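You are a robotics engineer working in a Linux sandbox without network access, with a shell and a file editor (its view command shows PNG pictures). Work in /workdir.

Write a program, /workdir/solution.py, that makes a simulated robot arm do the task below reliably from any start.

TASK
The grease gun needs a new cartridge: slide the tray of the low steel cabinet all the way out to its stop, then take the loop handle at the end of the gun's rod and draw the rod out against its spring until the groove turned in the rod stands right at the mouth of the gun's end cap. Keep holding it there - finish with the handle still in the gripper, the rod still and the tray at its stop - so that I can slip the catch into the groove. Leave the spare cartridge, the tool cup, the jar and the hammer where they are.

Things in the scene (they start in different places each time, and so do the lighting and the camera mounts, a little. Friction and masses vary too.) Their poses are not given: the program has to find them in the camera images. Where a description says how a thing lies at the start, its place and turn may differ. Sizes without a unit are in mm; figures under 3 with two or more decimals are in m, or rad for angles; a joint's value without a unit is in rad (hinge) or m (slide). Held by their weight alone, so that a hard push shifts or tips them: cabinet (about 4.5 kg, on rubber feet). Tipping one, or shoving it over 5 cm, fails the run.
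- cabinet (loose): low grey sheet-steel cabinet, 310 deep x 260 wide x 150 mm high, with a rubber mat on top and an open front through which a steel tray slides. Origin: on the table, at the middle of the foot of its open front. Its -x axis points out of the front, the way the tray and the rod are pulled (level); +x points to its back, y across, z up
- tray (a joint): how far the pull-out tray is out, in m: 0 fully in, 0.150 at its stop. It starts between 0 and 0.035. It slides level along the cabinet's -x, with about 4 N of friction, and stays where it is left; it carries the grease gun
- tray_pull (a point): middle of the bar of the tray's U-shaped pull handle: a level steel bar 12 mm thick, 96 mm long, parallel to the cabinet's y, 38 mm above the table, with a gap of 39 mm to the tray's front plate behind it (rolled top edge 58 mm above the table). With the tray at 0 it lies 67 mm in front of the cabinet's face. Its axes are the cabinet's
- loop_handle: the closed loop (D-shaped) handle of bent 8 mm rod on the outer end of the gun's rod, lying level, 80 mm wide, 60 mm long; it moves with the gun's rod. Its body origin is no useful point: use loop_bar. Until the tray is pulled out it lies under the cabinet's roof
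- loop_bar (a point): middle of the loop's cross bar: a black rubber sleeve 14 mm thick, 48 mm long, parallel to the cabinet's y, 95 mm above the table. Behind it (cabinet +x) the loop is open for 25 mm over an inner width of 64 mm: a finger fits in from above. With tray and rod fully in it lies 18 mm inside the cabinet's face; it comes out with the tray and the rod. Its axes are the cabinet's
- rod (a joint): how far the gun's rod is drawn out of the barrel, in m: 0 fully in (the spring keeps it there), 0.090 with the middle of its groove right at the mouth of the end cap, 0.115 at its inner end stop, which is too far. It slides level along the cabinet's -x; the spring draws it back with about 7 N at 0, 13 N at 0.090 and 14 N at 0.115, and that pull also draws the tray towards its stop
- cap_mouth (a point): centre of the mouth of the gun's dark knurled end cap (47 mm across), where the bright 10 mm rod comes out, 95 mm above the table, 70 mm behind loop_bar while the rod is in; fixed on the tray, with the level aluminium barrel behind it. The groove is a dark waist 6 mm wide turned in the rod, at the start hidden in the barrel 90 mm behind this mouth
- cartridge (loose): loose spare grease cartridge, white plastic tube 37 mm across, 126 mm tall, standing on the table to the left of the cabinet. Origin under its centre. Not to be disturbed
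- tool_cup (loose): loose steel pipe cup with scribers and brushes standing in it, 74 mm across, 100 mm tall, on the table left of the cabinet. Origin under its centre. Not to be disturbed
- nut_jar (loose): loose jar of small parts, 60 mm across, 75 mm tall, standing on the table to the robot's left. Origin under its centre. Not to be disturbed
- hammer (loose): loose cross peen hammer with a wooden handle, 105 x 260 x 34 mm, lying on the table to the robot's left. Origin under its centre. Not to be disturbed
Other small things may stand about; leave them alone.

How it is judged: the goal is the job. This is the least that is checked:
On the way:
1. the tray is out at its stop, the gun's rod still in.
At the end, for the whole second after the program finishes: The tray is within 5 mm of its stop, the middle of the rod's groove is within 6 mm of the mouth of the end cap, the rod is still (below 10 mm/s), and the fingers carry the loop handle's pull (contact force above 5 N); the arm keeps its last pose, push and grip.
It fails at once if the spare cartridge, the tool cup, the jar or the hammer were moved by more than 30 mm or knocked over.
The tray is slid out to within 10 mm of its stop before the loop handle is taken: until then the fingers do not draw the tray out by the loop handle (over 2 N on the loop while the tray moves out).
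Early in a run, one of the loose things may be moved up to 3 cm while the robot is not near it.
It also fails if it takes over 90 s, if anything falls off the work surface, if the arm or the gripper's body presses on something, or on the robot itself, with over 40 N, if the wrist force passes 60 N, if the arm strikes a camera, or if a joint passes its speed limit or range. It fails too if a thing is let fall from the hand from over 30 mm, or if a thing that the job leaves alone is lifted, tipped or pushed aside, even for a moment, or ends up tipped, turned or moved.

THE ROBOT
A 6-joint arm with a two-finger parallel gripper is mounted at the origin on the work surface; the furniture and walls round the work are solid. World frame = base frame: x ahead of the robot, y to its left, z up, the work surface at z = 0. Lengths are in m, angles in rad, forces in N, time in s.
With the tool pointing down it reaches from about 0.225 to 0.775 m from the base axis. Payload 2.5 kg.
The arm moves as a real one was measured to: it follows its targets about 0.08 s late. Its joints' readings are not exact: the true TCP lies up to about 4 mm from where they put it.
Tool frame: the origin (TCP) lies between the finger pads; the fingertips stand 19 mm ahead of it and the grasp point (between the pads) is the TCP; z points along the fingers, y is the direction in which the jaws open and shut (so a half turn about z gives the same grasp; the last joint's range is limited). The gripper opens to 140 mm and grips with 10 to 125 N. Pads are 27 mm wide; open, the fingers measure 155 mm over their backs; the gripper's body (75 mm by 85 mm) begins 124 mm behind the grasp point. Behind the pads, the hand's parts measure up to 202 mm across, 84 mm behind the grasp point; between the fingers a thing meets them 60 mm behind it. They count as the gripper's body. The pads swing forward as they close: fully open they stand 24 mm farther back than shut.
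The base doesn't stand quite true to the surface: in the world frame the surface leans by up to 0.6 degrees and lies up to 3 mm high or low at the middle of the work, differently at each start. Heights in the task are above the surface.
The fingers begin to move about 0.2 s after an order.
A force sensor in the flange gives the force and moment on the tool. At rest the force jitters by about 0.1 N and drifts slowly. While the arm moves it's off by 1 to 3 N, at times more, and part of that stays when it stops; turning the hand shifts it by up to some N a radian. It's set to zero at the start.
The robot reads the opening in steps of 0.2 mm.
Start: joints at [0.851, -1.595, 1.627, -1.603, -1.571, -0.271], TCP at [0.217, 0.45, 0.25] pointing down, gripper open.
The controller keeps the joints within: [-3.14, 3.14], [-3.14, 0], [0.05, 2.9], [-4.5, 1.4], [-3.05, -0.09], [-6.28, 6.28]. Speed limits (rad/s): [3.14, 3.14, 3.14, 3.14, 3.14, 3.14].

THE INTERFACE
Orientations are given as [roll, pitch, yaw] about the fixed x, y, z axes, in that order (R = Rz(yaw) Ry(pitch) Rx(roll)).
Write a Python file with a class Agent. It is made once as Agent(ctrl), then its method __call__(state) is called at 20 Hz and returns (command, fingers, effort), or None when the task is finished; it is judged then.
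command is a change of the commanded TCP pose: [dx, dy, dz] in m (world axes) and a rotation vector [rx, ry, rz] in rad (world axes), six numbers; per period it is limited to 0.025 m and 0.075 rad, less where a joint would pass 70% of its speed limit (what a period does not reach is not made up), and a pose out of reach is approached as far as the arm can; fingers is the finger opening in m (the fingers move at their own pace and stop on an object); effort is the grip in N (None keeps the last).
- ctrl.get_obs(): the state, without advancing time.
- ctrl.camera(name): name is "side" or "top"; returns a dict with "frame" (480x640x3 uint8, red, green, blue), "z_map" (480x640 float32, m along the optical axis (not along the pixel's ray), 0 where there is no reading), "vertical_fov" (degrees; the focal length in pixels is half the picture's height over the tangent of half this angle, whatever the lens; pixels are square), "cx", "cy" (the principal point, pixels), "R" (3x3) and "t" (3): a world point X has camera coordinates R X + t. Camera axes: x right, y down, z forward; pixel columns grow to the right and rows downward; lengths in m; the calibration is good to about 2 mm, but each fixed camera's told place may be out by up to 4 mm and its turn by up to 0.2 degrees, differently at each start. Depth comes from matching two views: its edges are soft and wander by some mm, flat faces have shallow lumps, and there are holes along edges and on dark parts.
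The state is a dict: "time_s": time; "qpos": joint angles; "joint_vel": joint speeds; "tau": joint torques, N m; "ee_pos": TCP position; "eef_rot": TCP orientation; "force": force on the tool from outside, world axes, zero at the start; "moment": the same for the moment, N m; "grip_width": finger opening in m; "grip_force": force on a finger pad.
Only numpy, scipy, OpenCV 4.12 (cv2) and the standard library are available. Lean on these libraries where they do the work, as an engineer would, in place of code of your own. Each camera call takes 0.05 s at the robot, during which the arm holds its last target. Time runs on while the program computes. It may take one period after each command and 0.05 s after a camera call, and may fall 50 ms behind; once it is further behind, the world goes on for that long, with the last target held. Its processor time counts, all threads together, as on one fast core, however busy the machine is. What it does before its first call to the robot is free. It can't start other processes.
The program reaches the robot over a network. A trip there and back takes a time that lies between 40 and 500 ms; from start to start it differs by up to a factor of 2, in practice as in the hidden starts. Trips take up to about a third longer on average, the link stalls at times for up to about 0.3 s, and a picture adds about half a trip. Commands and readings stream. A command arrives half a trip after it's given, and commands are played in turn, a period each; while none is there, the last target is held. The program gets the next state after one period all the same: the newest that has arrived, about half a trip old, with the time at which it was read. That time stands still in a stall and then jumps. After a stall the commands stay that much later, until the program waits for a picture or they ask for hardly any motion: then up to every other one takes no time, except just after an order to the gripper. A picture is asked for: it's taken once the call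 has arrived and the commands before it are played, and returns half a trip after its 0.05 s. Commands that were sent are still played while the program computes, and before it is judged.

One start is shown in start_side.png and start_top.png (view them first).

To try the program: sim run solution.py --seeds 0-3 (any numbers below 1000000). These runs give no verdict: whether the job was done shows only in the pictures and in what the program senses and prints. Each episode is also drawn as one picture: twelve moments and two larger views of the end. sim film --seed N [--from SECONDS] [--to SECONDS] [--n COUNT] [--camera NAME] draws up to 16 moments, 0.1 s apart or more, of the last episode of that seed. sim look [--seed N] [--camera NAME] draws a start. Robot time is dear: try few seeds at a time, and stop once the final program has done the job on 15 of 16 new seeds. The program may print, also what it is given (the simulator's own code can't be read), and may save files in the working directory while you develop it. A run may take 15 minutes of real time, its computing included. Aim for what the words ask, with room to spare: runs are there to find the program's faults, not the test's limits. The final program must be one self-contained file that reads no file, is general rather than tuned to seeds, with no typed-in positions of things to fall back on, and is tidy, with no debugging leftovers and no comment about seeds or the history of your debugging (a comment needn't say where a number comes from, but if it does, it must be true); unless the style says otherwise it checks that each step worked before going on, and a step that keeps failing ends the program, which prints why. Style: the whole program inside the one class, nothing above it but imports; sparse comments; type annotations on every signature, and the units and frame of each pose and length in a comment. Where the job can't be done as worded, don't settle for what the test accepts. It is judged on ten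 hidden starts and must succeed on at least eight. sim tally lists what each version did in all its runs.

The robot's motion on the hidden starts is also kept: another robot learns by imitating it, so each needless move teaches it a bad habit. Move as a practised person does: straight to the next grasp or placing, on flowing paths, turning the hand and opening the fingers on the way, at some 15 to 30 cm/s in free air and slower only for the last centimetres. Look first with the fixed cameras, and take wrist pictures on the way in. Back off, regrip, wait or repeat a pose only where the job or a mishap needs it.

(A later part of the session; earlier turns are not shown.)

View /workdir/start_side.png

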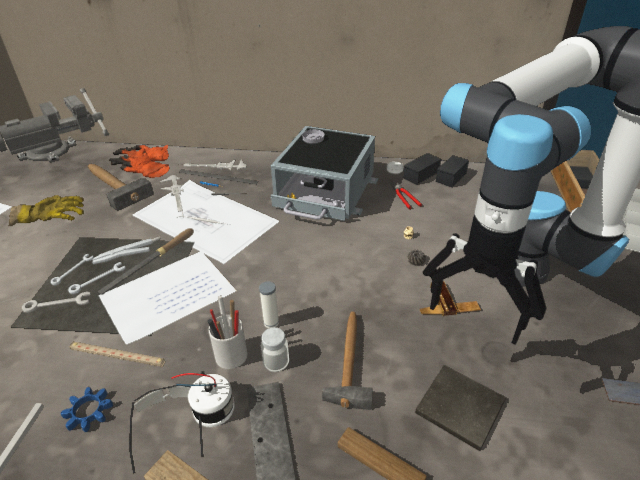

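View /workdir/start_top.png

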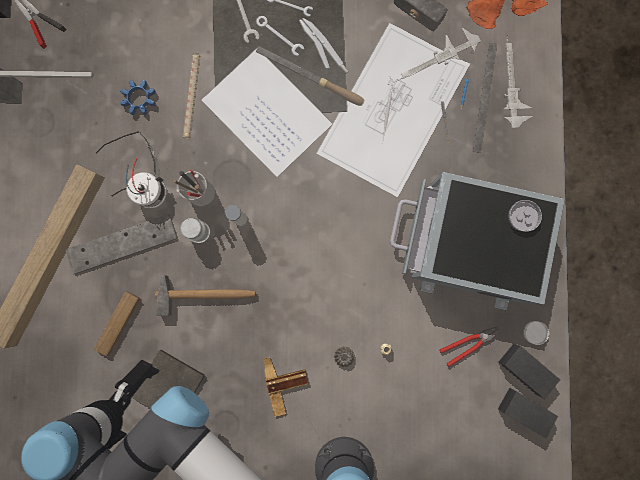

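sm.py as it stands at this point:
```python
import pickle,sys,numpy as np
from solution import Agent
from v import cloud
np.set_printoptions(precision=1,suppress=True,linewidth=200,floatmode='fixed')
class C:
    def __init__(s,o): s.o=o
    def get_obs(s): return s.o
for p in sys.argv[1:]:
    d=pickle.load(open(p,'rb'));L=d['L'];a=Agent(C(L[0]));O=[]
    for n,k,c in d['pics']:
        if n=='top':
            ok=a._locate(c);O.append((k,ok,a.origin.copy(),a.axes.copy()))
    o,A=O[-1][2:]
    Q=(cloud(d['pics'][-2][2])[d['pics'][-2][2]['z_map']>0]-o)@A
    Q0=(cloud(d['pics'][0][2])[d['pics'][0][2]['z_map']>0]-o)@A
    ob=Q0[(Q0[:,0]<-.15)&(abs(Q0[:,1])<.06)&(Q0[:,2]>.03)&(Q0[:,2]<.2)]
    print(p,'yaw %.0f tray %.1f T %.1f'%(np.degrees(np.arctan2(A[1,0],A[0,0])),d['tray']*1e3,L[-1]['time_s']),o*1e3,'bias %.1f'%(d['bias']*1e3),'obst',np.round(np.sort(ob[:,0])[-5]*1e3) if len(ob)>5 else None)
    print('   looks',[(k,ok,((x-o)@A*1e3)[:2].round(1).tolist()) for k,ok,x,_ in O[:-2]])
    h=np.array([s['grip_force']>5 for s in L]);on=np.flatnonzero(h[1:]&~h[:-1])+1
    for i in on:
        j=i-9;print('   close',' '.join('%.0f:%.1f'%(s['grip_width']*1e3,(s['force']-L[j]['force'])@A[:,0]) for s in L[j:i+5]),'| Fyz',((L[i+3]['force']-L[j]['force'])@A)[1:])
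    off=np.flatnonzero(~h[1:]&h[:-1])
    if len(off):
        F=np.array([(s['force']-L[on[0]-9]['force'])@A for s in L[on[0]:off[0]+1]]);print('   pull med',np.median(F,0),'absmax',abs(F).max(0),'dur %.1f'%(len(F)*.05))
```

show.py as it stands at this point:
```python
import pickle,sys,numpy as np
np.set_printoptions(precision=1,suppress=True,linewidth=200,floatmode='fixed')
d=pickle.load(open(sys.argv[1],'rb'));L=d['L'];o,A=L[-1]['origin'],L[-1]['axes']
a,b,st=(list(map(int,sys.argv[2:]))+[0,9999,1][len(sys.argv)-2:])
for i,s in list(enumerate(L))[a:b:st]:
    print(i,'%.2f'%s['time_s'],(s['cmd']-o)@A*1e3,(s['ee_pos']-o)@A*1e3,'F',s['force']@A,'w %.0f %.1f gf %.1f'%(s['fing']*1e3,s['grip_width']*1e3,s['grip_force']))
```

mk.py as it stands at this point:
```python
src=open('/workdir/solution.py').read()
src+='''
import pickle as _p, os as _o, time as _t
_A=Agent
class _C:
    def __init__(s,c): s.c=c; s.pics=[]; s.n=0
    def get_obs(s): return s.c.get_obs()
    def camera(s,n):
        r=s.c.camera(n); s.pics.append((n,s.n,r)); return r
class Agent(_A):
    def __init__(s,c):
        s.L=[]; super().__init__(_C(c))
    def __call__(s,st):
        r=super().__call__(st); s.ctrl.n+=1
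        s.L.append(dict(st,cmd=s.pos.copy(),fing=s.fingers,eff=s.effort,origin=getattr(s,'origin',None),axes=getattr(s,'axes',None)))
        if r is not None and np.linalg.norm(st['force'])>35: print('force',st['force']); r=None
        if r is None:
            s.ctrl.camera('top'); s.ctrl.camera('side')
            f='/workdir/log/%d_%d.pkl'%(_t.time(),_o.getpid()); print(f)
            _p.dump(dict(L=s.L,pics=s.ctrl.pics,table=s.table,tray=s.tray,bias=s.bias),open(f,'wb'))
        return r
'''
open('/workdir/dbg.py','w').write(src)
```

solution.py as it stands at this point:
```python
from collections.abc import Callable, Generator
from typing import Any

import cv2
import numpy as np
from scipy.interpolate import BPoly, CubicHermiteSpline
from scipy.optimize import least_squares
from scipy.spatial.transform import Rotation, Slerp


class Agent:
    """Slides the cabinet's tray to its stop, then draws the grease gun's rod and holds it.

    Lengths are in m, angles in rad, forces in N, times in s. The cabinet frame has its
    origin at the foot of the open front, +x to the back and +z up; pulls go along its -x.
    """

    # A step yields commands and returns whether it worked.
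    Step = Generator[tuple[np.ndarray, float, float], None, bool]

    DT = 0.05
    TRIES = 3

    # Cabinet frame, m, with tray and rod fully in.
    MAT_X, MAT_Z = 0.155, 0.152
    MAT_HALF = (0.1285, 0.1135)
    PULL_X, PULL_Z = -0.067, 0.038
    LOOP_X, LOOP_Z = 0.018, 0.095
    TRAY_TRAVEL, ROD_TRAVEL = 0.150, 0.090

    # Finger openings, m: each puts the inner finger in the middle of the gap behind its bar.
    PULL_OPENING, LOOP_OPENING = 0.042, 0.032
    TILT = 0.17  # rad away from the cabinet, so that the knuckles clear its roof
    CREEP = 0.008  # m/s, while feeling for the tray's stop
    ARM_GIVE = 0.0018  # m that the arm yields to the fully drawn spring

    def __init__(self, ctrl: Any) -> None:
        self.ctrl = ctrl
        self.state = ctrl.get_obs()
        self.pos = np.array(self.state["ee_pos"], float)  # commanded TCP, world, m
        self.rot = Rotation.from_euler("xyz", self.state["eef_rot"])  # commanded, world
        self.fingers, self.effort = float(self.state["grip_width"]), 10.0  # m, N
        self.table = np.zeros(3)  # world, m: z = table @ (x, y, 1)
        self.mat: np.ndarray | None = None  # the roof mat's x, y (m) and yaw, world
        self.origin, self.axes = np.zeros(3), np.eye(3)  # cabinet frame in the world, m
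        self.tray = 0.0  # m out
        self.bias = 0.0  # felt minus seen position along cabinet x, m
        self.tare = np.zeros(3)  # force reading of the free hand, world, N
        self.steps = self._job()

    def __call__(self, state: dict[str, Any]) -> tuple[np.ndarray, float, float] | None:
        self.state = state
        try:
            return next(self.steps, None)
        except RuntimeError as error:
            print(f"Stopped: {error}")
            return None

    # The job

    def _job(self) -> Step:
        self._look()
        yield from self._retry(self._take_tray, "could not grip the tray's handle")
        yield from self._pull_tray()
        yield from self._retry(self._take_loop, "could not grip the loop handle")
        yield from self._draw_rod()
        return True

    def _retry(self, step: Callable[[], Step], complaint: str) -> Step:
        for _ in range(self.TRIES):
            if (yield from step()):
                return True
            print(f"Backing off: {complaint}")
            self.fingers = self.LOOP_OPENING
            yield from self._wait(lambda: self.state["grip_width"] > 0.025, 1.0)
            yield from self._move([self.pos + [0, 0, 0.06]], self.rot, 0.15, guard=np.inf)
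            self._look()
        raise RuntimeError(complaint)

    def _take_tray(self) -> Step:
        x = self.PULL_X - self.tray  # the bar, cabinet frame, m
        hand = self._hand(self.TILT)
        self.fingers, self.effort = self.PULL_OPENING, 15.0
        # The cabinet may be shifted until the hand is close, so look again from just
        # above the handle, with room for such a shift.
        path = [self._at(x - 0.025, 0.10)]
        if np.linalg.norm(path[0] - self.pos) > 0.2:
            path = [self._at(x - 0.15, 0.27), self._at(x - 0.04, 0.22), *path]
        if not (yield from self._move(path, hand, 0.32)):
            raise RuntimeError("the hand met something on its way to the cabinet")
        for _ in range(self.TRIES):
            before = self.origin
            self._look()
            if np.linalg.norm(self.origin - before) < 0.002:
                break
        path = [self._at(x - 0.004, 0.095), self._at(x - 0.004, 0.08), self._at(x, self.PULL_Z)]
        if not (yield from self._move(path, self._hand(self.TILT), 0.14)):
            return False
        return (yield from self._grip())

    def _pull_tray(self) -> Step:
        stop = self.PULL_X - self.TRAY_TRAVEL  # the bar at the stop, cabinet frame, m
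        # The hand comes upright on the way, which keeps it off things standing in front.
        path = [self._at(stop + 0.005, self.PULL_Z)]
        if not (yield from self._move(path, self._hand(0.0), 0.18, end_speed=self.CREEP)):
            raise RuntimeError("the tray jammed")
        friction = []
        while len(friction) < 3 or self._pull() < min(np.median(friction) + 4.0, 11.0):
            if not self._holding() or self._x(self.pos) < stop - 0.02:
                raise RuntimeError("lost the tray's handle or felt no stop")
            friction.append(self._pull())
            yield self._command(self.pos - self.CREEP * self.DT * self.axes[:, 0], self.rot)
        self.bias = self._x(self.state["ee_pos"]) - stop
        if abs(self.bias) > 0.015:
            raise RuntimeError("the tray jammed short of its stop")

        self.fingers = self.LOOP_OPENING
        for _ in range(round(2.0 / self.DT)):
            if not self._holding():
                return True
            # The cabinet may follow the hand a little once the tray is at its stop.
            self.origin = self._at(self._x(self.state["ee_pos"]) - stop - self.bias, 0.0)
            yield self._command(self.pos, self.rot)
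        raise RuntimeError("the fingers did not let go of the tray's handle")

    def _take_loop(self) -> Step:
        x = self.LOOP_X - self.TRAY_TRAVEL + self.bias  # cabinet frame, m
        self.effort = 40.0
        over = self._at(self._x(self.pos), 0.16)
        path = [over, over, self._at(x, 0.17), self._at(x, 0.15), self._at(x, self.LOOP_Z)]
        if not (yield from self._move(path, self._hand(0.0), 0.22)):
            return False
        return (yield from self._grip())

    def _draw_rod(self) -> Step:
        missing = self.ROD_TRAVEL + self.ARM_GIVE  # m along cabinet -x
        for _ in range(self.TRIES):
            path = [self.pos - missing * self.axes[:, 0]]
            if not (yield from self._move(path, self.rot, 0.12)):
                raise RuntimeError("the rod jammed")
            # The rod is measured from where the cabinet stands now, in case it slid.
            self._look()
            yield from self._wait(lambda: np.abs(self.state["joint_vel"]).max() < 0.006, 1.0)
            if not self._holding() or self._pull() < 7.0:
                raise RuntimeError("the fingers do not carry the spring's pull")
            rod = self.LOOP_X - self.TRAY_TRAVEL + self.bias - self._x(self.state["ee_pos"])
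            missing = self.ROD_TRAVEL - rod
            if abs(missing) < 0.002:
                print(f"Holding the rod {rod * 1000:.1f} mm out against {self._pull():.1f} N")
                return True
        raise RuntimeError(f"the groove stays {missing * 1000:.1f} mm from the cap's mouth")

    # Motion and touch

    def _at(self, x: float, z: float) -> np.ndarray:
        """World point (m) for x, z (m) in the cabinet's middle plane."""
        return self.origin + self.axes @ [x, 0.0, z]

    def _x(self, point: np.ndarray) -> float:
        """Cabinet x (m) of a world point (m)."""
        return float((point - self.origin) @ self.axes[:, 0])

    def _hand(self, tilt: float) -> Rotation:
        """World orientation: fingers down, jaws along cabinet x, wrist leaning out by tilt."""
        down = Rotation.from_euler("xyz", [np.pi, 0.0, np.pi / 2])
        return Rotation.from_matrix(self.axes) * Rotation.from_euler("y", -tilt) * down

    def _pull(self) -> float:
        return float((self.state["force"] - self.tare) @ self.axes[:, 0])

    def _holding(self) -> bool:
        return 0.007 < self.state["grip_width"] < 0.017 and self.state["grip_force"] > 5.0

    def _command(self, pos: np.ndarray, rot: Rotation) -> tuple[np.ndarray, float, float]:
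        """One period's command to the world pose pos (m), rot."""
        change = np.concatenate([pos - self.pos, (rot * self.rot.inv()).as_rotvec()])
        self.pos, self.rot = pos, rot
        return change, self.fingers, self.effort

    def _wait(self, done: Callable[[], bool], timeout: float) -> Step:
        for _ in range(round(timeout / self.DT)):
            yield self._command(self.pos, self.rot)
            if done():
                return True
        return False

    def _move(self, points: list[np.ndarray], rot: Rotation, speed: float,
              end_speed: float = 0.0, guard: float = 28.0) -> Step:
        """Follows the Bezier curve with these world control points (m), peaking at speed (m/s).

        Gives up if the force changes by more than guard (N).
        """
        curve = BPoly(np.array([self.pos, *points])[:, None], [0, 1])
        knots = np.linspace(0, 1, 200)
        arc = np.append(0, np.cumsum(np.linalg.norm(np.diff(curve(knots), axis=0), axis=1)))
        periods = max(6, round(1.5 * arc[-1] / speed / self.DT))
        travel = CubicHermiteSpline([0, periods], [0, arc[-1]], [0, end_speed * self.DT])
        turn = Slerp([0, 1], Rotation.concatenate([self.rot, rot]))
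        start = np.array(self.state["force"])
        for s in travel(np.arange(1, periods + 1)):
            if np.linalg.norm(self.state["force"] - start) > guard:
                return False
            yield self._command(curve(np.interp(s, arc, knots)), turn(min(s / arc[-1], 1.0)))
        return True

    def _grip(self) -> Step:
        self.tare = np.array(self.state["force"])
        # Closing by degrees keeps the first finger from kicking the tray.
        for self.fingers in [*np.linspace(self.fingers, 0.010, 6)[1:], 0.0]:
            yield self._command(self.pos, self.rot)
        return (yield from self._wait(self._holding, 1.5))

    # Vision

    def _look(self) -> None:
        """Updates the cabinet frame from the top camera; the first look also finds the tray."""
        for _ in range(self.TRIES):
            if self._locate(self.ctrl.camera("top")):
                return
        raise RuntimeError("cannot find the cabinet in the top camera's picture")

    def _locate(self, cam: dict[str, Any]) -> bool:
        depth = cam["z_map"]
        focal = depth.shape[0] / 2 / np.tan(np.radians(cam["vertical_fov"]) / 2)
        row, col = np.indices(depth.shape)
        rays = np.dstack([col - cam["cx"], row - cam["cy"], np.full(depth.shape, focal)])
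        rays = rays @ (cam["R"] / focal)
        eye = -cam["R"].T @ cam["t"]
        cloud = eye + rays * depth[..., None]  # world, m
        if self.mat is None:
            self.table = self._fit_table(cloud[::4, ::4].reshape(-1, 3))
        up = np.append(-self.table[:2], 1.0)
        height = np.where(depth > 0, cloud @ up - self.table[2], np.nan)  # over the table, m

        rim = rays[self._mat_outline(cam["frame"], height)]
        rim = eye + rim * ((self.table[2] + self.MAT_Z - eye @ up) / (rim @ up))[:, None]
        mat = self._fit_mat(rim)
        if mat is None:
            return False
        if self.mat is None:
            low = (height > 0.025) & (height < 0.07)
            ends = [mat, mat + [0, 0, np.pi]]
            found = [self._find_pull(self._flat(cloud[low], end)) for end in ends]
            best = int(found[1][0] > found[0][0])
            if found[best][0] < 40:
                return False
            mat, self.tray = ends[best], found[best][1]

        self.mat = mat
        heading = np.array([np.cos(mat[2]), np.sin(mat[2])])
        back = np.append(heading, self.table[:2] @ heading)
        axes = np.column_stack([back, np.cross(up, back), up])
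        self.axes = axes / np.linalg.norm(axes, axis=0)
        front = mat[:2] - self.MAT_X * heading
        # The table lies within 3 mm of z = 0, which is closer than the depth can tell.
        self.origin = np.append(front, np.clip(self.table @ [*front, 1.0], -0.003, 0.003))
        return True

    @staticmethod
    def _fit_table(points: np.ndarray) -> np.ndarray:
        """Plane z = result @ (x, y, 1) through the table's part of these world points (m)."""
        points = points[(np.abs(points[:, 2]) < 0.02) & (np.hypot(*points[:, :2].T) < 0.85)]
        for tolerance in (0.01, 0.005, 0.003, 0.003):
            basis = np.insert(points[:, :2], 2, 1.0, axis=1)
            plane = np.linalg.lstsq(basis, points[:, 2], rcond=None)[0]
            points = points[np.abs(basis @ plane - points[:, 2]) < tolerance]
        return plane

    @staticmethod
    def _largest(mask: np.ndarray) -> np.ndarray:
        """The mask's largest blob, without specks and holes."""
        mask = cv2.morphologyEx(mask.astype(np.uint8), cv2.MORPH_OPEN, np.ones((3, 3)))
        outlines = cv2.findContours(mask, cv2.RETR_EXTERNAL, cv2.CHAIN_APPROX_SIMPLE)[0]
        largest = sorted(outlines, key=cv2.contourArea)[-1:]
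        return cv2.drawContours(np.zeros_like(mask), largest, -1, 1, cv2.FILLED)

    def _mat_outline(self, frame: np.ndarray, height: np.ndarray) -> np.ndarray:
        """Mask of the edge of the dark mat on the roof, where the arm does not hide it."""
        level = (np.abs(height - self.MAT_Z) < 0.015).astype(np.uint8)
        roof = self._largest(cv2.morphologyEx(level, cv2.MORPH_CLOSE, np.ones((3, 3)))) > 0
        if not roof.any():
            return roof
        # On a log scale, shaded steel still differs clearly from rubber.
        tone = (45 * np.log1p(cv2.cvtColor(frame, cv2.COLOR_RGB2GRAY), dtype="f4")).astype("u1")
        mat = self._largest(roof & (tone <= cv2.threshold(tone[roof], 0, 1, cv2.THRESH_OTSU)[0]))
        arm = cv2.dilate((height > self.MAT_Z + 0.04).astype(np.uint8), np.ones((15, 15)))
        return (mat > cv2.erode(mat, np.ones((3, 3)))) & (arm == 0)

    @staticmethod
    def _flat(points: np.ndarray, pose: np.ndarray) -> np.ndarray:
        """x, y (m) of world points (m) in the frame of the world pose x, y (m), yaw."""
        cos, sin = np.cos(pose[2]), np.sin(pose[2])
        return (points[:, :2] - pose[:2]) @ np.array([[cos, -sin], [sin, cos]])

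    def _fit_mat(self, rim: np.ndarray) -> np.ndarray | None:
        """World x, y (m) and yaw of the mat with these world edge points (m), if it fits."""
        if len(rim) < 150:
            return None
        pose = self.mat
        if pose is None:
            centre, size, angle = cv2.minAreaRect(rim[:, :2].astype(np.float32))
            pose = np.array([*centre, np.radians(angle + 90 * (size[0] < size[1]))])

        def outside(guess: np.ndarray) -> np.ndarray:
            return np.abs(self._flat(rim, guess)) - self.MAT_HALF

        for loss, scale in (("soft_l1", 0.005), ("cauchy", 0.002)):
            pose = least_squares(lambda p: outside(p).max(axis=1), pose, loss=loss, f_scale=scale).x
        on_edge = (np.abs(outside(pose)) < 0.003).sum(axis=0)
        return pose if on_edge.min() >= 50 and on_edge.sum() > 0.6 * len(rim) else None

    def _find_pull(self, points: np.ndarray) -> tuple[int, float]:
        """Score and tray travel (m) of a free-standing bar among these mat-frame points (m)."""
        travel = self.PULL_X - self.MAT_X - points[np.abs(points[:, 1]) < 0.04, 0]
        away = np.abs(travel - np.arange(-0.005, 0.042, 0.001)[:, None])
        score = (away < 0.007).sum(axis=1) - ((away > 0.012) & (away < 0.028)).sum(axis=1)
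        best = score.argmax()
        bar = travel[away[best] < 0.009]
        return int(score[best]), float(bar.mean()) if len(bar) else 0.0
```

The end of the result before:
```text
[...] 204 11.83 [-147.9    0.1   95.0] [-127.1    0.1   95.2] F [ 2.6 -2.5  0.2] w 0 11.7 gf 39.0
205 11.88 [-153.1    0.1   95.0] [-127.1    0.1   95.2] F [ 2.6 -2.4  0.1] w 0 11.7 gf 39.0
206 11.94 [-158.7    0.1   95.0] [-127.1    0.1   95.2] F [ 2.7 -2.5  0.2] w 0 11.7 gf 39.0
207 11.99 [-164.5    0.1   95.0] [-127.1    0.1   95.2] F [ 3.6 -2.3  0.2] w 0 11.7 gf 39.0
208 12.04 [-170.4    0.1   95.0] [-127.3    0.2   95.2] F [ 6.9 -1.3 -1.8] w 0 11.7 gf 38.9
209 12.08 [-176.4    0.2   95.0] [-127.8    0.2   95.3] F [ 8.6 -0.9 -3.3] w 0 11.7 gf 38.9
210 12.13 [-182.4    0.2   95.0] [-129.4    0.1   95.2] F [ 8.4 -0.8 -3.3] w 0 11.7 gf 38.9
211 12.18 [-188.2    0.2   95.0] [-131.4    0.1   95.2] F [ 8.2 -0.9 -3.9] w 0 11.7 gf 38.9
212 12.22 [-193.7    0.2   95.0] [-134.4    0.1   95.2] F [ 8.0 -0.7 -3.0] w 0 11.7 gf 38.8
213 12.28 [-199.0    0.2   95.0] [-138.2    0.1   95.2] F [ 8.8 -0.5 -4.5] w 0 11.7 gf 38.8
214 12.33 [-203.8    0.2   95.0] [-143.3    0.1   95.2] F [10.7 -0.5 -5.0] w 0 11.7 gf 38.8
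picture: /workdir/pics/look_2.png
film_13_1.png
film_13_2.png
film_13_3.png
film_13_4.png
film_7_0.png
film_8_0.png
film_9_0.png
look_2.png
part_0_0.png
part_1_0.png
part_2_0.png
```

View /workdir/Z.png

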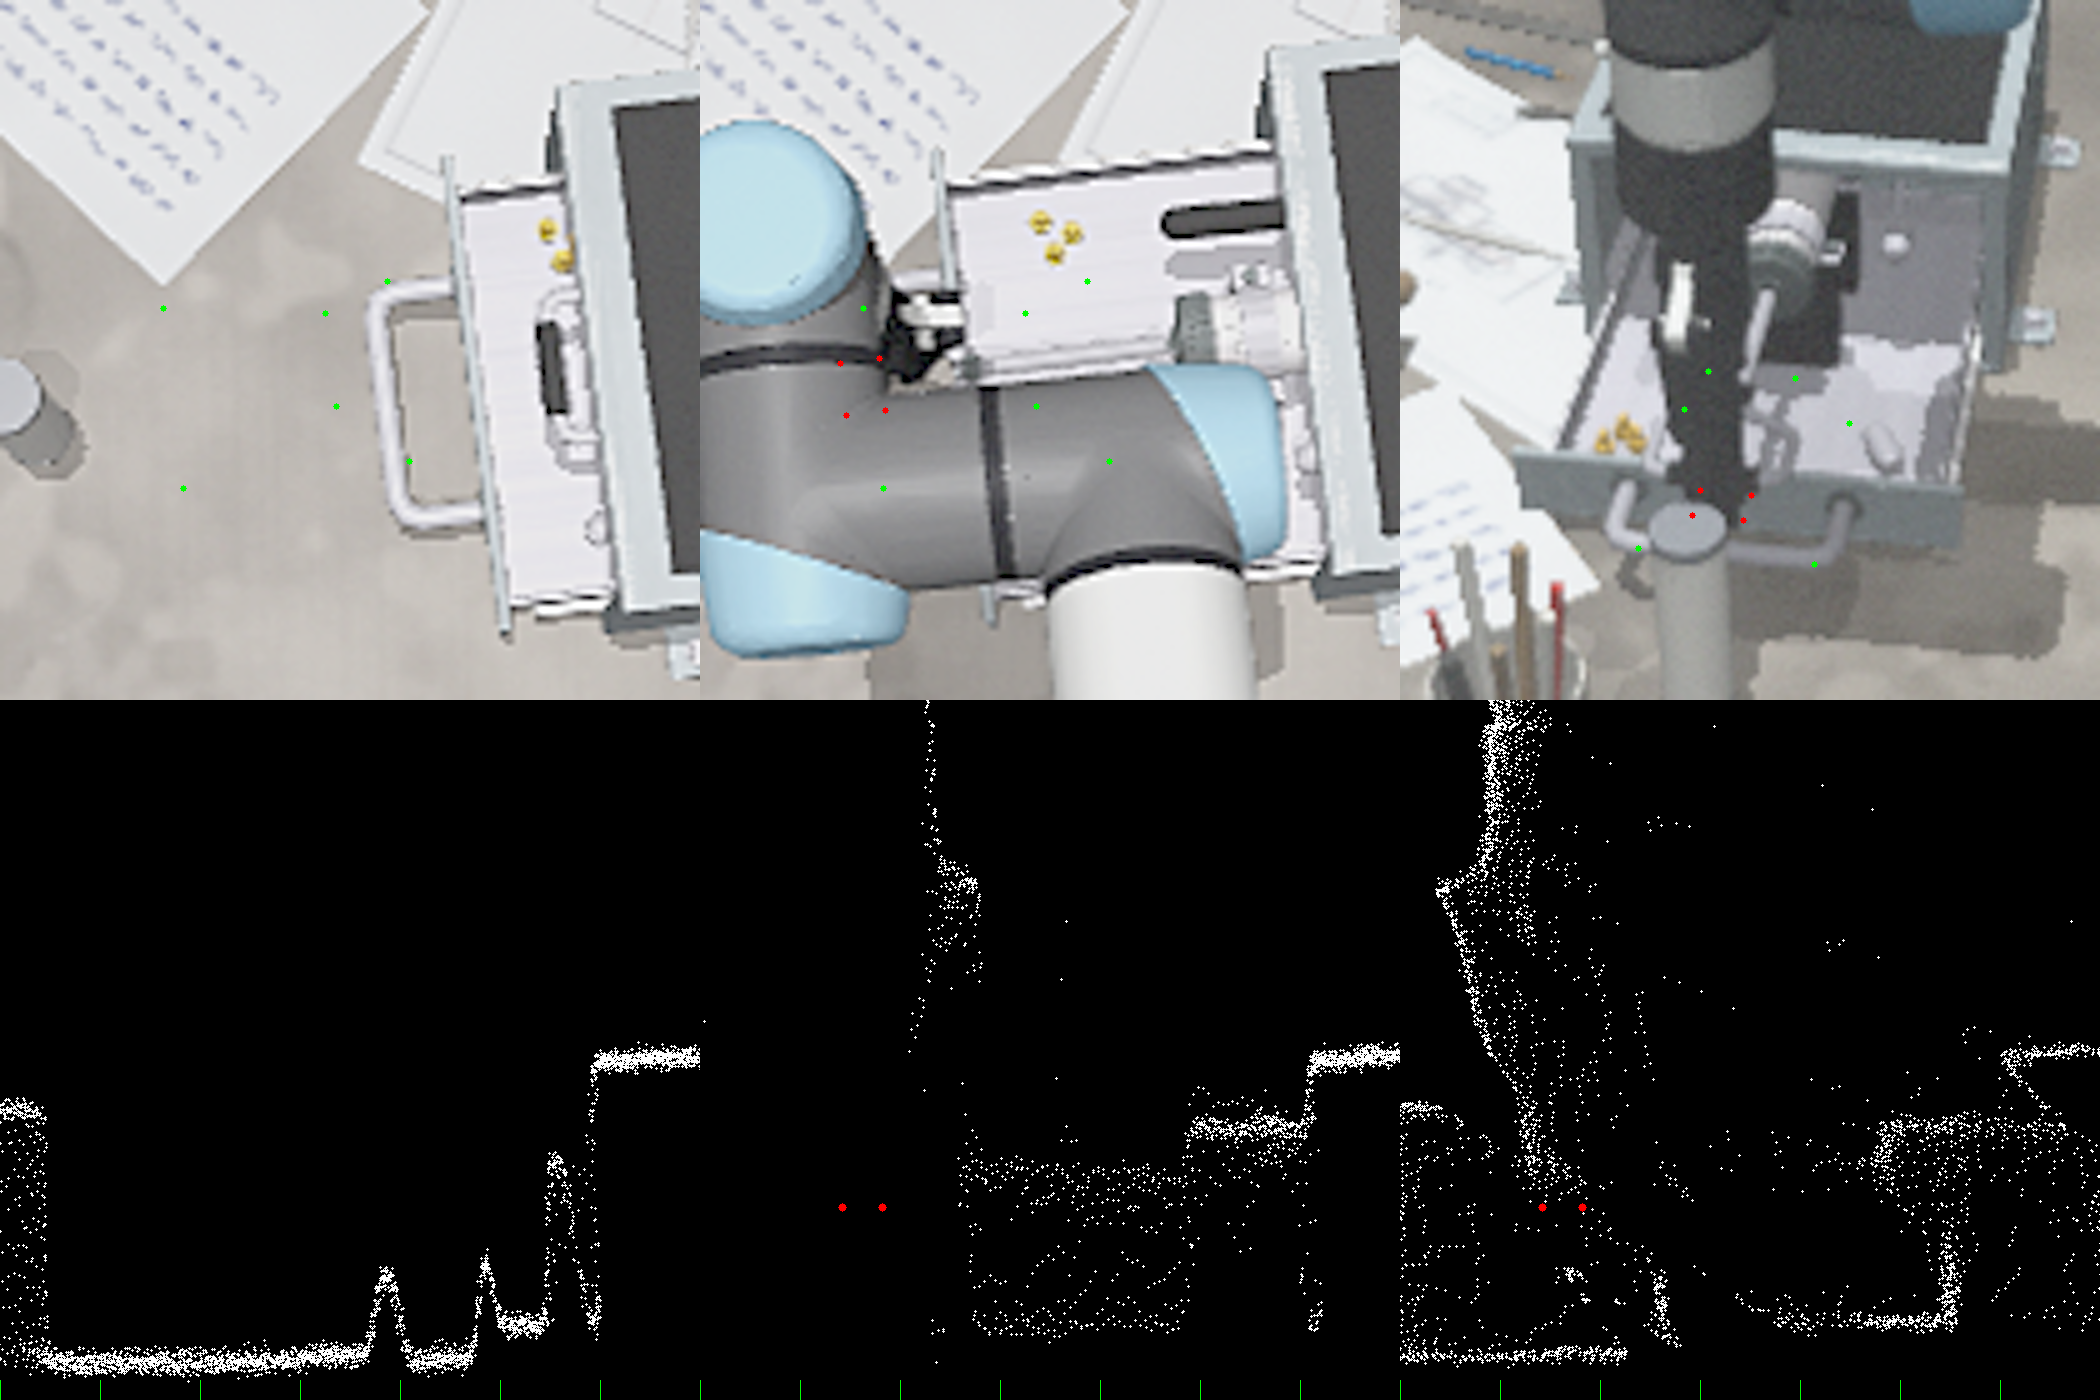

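```bash
cd /workdir; cat > ft.py <<'E'
import subprocess,sys,cv2,numpy as np
for s in sys.argv[1:]:
    o=subprocess.run(f'sim film --seed {s} --from 0.5 --to 5.0 --n 16 --camera top',shell=True,capture_output=True,text=True).stdout
    im=cv2.imread(o.split()[-1],0);r=[]
    for i in range(16):
        t=im[i//4*225:i//4*225+225,i%4*300:i%4*300+300]
        if i==0:
            m=cv2.morphologyEx((t[30:150,150:258]<50).astype('u1'),cv2.MORPH_OPEN,np.ones((9,9)));n,l,st,c=cv2.connectedComponentsWithStats(m);k=1+st[1:,4].argmax();x,y=(c[k]+[150,30]).astype(int)
            T=t[y-22:y+6,x-5:x+22]
        r.append(tuple(np.array(cv2.minMaxLoc(cv2.matchTemplate(t,T,cv2.TM_SQDIFF))[2])-[x-5,y-22]))
    print(s,' '.join('%.1f:%d,%d'%(.5+.3*i,*p) for i,p in enumerate(r)))
E
python3 ft.py 0 1 2 3 4; python3 - <<'E'
import pickle,glob,numpy as np
for p in sorted(glob.glob('/workdir/log/*')):
    d=pickle.load(open(p,'rb'));k=d['pics'][1][1];print(p,[round(d['L'][i]['time_s'],2) for i in(1,k,k+1)])
E
```

```text
0 0.5:0,0 0.8:0,0 1.1:0,0 1.4:0,0 1.7:0,0 2.0:0,0 2.3:0,0 2.6:0,0 2.9:0,0 3.2:0,0 3.5:3,-1 3.8:3,-1 4.1:3,-1 4.4:3,-1 4.7:3,-1 5.0:3,-1
1 0.5:0,0 0.8:0,0 1.1:0,0 1.4:0,0 1.7:0,0 2.0:0,0 2.3:0,0 2.6:0,0 2.9:0,0 3.2:2,-4 3.5:2,-4 3.8:2,-4 4.1:2,-4 4.4:2,-4 4.7:2,-4 5.0:2,-4
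2 0.5:0,0 0.8:0,0 1.1:0,0 1.4:0,0 1.7:-2,-3 2.0:-2,-3 2.3:-2,-3 2.6:-2,-3 2.9:-2,-3 3.2:-2,-3 3.5:-2,-3 3.8:-2,-3 4.1:-2,-3 4.4:-2,-3 4.7:-2,-3 5.0:-2,-3
3 0.5:0,0 0.8:0,0 1.1:0,0 1.4:0,0 1.7:0,0 2.0:0,0 2.3:0,0 2.6:1,-4 2.9:1,-4 3.2:1,-4 3.5:1,-4 3.8:1,-4 4.1:1,-4 4.4:1,-4 4.7:1,-4 5.0:1,-4
4 0.5:0,0 0.8:0,0 1.1:0,0 1.4:0,0 1.7:0,0 2.0:0,0 2.3:0,0 2.6:0,0 2.9:0,0 3.2:0,0 3.5:1,-3 3.8:1,-3 4.1:1,-3 4.4:1,-3 4.7:1,-3 5.0:1,-3
/workdir/log/1799214682_1340.pkl [0.42, 3.43, 4.63]
/workdir/log/1799214683_1335.pkl [0.43, 3.58, 4.89]
/workdir/log/1799214683_1337.pkl [0.38, 3.73, 4.73]
/workdir/log/1799214685_1339.pkl [0.47, 3.52, 4.97]
```

```bash
cd /workdir; python3 - <<'E'
s=open('solution.py').read()
def rep(a,b):
    global s
    assert s.count(a)==1,a
    s=s.replace(a,b)
rep("""        for _ in range(self.TRIES):
            before = self.origin
            self._look()
            if np.linalg.norm(self.origin - before) < 0.002:
                break
""","""        self._look()
""")
rep("""        if not (yield from self._move(path, self._hand(self.TILT), 0.14)):
            return False
        return (yield from self._grip())
""","""        return (yield from self._grip(path, self._hand(self.TILT), 0.14))
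""")
rep("""        # The hand comes upright on the way, which keeps it off things standing in front.
""","""        # The hand rolls on the bar to lean the other way, clear of things standing in front.
""")
rep("self._hand(0.0), 0.18, end","self._hand(-self.TILT), 0.18, end")
rep("""    # Finger openings, m: each puts the inner finger in the middle of the gap behind its bar.
    PULL_OPENING, LOOP_OPENING = 0.042, 0.032
    TILT = 0.17  # rad away from the cabinet, so that the knuckles clear its roof
""","""    # Finger openings, m: each puts the inner finger near the middle of the gap behind its bar.
    PULL_OPENING, LOOP_OPENING = 0.042, 0.030
    TILT = 0.17  # rad that the hand leans, so that its knuckles clear what is beside them
""")
rep("""        self.fingers = self.LOOP_OPENING
        for _ in range(round(2.0 / self.DT)):
""","""        self.fingers = self.LOOP_OPENING
        # Take back part of the overshoot that the link's delay causes.
        slack = min(0.002, (self._x(self.state["ee_pos"]) - self._x(self.pos)) / 2)
        yield self._command(self.pos + slack * self.axes[:, 0], self.rot)
        for _ in range(round(2.0 / self.DT)):
""")
rep("""        over = self._at(self._x(self.pos), 0.16)
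        path = [over, over, self._at(x, 0.17), self._at(x, 0.15), self._at(x, self.LOOP_Z)]
        if not (yield from self._move(path, self._hand(0.0), 0.22)):
            return False
        return (yield from self._grip())
""","""        bar = self._at(x, self.LOOP_Z)
        hand = self._hand(-self.TILT)
        # Out and in again along the fingers.
        away = hand.apply([0, 0, -1])
        over = self.pos + (0.16 - self.pos[2]) * away
        path = [over, over, bar + 0.075 * away, bar + 0.06 * away, bar]
        return (yield from self._grip(path, hand, 0.22))
""")
rep("""            yield from self._move([self.pos + [0, 0, 0.06]], self.rot, 0.15, guard=np.inf)
""","""            path = [self.pos + self.rot.apply([0, 0, -0.06])]
            yield from self._move(path, self.rot, 0.15, guard=np.inf)
""")
rep("""              end_speed: float = 0.0, guard: float = 28.0) -> Step:""","""              end_speed: float = 0.0, guard: float = 28.0, close: bool = False) -> Step:""")
rep("""        Gives up if the force changes by more than guard (N).
""","""        Gives up if the force changes by more than guard (N). With close, the fingers are
        ordered shut over the last periods; they lag, so they close as the hand arrives.
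""")
rep("""        for s in travel(np.arange(1, periods + 1)):
            if np.linalg.norm(self.state["force"] - start) > guard:
                return False
""","""        opening = self.fingers
        for period in range(1, periods + 1):
            if np.linalg.norm(self.state["force"] - start) > guard:
                return False
            if close:
                # Closing by degrees keeps the first finger from kicking the tray.
                self.fingers = float(np.interp(periods - period, [0, 4], [0.016, opening]))
            s = travel(period)
""")
rep("""    def _grip(self) -> Step:
        self.tare = np.array(self.state["force"])
        # Closing by degrees keeps the first finger from kicking the tray.
        for self.fingers in [*np.linspace(self.fingers, 0.010, 6)[1:], 0.0]:
            yield self._command(self.pos, self.rot)
""","""    def _grip(self, points: list[np.ndarray], rot: Rotation, speed: float) -> Step:
        \"\"\"Moves onto a bar as _move does (world, m) and closes on it.\"\"\"
        if not (yield from self._move(points, rot, speed, close=True)):
            return False
        self.tare = np.array(self.state["force"])
        for self.fingers in (0.013, 0.010, 0.0):
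            yield self._command(self.pos, self.rot)
""")
open('solution.py','w').write(s)
E
python3 mk.py; python3 - <<'E'
s=open('/workdir/dbg.py').read()
s=s.replace("hand, 0.32))","hand, 0.48))").replace("""        self._look()
        path = [self._at(x - 0.004""","""        for _ in range(8):
            self._look(); print(self.state['time_s'],self.origin)
            yield from self._wait(lambda:False,0.2)
        path = [self._at(x - 0.004""")
open('/workdir/dbg2.py','w').write(s)
E
mv log/* old; sim run dbg2.py --seeds 0; python3 sm.py log/*
```

```text
seed 0: ran (12.04 s)
  peaks (forces smoothed over 0.04 s; joint_speed as a share of its limit): {'wrist_N': 10.33, 'joint_speed': 0.28}
  printed:
    2.325 [ 0.5726822  -0.10861025  0.003     ]
    2.9417 [ 0.57267546 -0.10862175  0.003     ]
    3.6417 [ 0.57266039 -0.10863314  0.003     ]
    4.2583 [ 0.57270629 -0.10858613  0.003     ]
    4.8583 [ 0.57263586 -0.10864421  0.003     ]
    5.4917 [ 0.57263755 -0.10864409  0.003     ]
    6.05 [ 0.57268427 -0.10862162  0.003     ]
    6.6583 [ 0.57268612 -0.10861361  0.003     ]
    Stopped: lost the tray's handle or felt no stop
    /workdir/log/1799214842_1546.pkl
seed 0 drawn, picture: /workdir/pics/film_14_0.png
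1 run
log/1799214842_1546.pkl yaw -86 tray 3.0 T 9.8 [ 575.5 -125.8    3.0] bias 0.0 obst -385.0
   looks [(0, True, [-17.1, -1.5]), (41, True, [-17.3, -1.5]), (45, True, [-17.3, -1.5]), (49, True, [-17.3, -1.6]), (53, True, [-17.3, -1.5]), (57, True, [-17.3, -1.6]), (61, True, [-17.3, -1.6]), (65, True, [-17.3, -1.5])]
   close 42:0.0 42:-0.2 42:0.5 41:0.3 36:1.3 29:0.7 22:0.7 16:0.5 13:2.9 11:2.5 11:3.1 11:3.0 11:3.0 11:3.1 | Fyz [-0.5  1.9]
   pull med [ 5.8 -0.8  1.9] absmax [7.4 4.1 7.9] dur 1.0
```

```bash
cd /workdir; python3 show.py log/*.pkl 72
```

View /workdir/pics/film_14_0.png

```text
72 7.23 [-94.8   0.0 100.0] [-94.8   0.0 100.0] F [ 5.9  5.9 -0.5] w 42 42.1 gf 0.0
73 7.28 [-93.9   0.0  99.8] [-94.8   0.0 100.0] F [ 5.9  5.9 -0.8] w 42 42.1 gf 0.0
74 7.32 [-91.4   0.0  99.0] [-94.8   0.0 100.0] F [ 6.0  5.8 -0.6] w 42 42.1 gf 0.0
75 7.35 [-87.7   0.0  97.5] [-94.8   0.0 100.0] F [ 5.6  6.0 -0.4] w 42 42.1 gf 0.0
76 7.40 [-83.4   0.0  94.7] [-94.8   0.0 100.0] F [ 6.0  5.8 -0.5] w 42 42.1 gf 0.0
77 7.47 [-79.4   0.0  90.2] [-94.8   0.0 100.0] F [ 5.9  5.9 -0.7] w 42 42.1 gf 0.0
78 7.52 [-76.5   0.0  84.2] [-94.8   0.0 100.0] F [ 6.0  5.8 -0.6] w 42 42.1 gf 0.0
79 7.57 [-74.6   0.0  77.4] [-94.6   0.1 100.0] F [ 5.5  5.9 -0.5] w 42 42.1 gf 0.0
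80 7.62 [-73.3   0.0  70.3] [-93.5   0.1  99.7] F [ 5.0  6.0 -0.5] w 42 42.1 gf 0.0
81 7.67 [-72.4   0.0  63.3] [-91.2   0.1  98.9] F [ 4.7  5.7 -0.8] w 42 42.1 gf 0.0
82 7.72 [-71.7   0.0  56.6] [-87.1   0.2  97.0] F [ 4.9  5.3 -0.6] w 42 42.1 gf 0.0
83 7.78 [-71.1   0.0  50.6] [-83.1   0.2  94.0] F [5.2 5.8 0.4] w 42 42.1 gf 0.0
84 7.83 [-70.7   0.0  45.5] [-79.4   0.3  89.3] F [5.9 5.8 0.0] w 36 42.1 gf 0.0
85 7.88 [-70.3   0.0  41.5] [-76.2   0.2  82.3] F [5.9 5.7 1.0] w 29 42.1 gf 0.0
86 7.93 [-70.1   0.0  38.9] [-74.4   0.1  75.5] F [4.8 5.9 0.0] w 22 42.1 gf 0.0
87 7.98 [-70.0  -0.0  38.0] [-73.2   0.0  68.6] F [ 6.6  5.2 -1.8] w 16 42.1 gf 0.0
88 8.01 [-70.0  -0.0  38.0] [-72.8  -0.2  65.8] F [ 6.3  5.0 -1.5] w 13 42.1 gf 0.0
89 8.06 [-70.0  -0.0  38.0] [-72.1  -0.0  60.8] F [ 5.5  6.3 -0.1] w 10 42.1 gf 0.0
90 8.12 [-70.0  -0.0  38.0] [-71.4   0.0  53.1] F [ 5.6  5.1 -0.2] w 0 42.1 gf 0.0
91 8.18 [-70.0  -0.0  38.0] [-70.9  -0.1  47.7] F [ 5.4  5.2 -0.8] w 0 42.1 gf 0.0
92 8.23 [-70.0  -0.0  38.0] [-70.4  -0.2  42.6] F [ 6.1  5.3 -0.2] w 0 42.1 gf 0.0
93 8.28 [-70.0  -0.0  38.0] [-70.2  -0.2  39.8] F [ 5.9  5.7 -1.1] w 0 41.2 gf 0.0
94 8.32 [-70.0  -0.0  38.0] [-70.1  -0.2  38.5] F [ 6.9  5.4 -0.4] w 0 35.9 gf 0.0
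95 8.38 [-70.0  -0.0  38.0] [-70.0  -0.2  38.0] F [ 6.3  5.6 -0.6] w 0 29.4 gf 0.0
96 8.43 [-70.0  -0.0  38.0] [-70.0  -0.1  37.9] F [6.3 5.3 0.2] w 0 21.9 gf 0.0
97 8.47 [-70.0  -0.0  38.0] [-70.0  -0.0  37.9] F [6.2 5.5 0.3] w 0 16.3 gf 0.0
98 8.53 [-70.0  -0.0  38.0] [-69.6  -0.0  38.1] F [ 8.5  5.2 -0.1] w 0 13.1 gf 1.4
99 8.57 [-70.7   0.0  38.0] [-69.5   0.0  38.2] F [8.1 4.2 2.3] w 0 11.0 gf 14.9
100 8.63 [-72.7  -0.0  38.0] [-69.5  -0.0  38.2] F [8.7 4.5 1.5] w 0 11.0 gf 14.9
101 8.68 [-75.9   0.0  38.0] [-69.5   0.0  38.2] F [8.6 4.4 1.7] w 0 11.0 gf 14.8
102 8.72 [-80.3  -0.0  38.0] [-69.5  -0.0  38.2] F [8.6 4.6 1.7] w 0 11.0 gf 14.8
103 8.78 [-85.6   0.0  38.0] [-69.5  -0.0  38.2] F [8.8 4.9 1.7] w 0 11.0 gf 14.8
104 8.82 [-91.7  -0.0  38.0] [-69.5  -0.0  38.2] F [8.7 4.4 1.8] w 0 11.0 gf 14.8
105 8.85 [-98.6   0.0  38.0] [-69.5   0.0  38.2] F [8.6 4.6 1.7] w 0 11.0 gf 14.8
106 8.87 [-106.1   -0.0   38.0] [-69.5   0.0  38.2] F [8.8 4.5 1.6] w 0 11.0 gf 14.8
107 8.92 [-114.1   -0.0   38.0] [-69.7   0.0  38.2] F [10.6  4.9  0.9] w 0 11.0 gf 14.8
108 8.98 [-122.4    0.0   38.0] [-71.2  -0.0  38.2] F [12.3  4.6  1.2] w 0 11.0 gf 14.8
109 9.08 [-131.0    0.0   38.0] [-77.3  -0.0  38.2] F [12.8  3.7  0.9] w 0 11.0 gf 14.8
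110 9.11 [-139.8    0.0   38.0] [-79.5  -0.0  38.2] F [12.5  4.2  0.1] w 0 11.0 gf 14.8
111 9.16 [-148.5   -0.0   38.0] [-84.7  -0.0  38.2] F [11.5  5.1  1.6] w 0 11.0 gf 14.9
112 9.22 [-157.2   -0.0   38.0] [-91.7  -0.0  38.2] F [13.0  3.2  1.2] w 0 11.0 gf 14.9
113 9.27 [-165.7    0.0   38.0] [-98.6  -0.0  38.2] F [12.0  4.1  3.3] w 0 11.0 gf 14.9
114 9.32 [-173.8   -0.0   38.0] [-106.1   -0.0   38.2] F [12.1  2.9  3.2] w 0 11.0 gf 15.0
115 9.37 [-181.4    0.0   38.0] [-114.0   -0.0   38.3] F [11.6  2.3  4.6] w 0 11.0 gf 15.1
116 9.43 [-188.5   -0.0   38.0] [-125.2   -0.0   38.3] F [11.5  1.1  6.7] w 0 11.0 gf 15.1
117 9.45 [-194.8   -0.0   38.0] [-128.1   -0.0   38.3] F [11.6  1.3  7.7] w 0 11.0 gf 15.2
118 9.53 [-200.4    0.0   38.0] [-142.6   -0.0   38.3] F [12.2  1.6  5.6] w 0 11.0 gf 15.1
119 9.58 [-205.0    0.0   38.0] [-151.8    0.1   38.2] F [5.5 6.3 0.3] w 0 1.4 gf 0.0
120 9.63 [-208.5   -0.0   38.0] [-160.7    0.1   38.1] F [6.3 6.7 0.2] w 0 0.0 gf 0.0
121 9.66 [-210.9    0.0   38.0] [-164.9    0.1   38.0] F [7.1 6.3 0.6] w 0 0.0 gf 0.0
122 9.71 [-212.0   -0.0   38.0] [-173.0    0.0   38.0] F [ 5.9  5.3 -0.7] w 0 0.0 gf 0.0
123 9.78 [-212.0   -0.0   38.0] [-184.3    0.0   38.0] F [5.8 5.6 0.0] w 0 0.0 gf 0.0
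```

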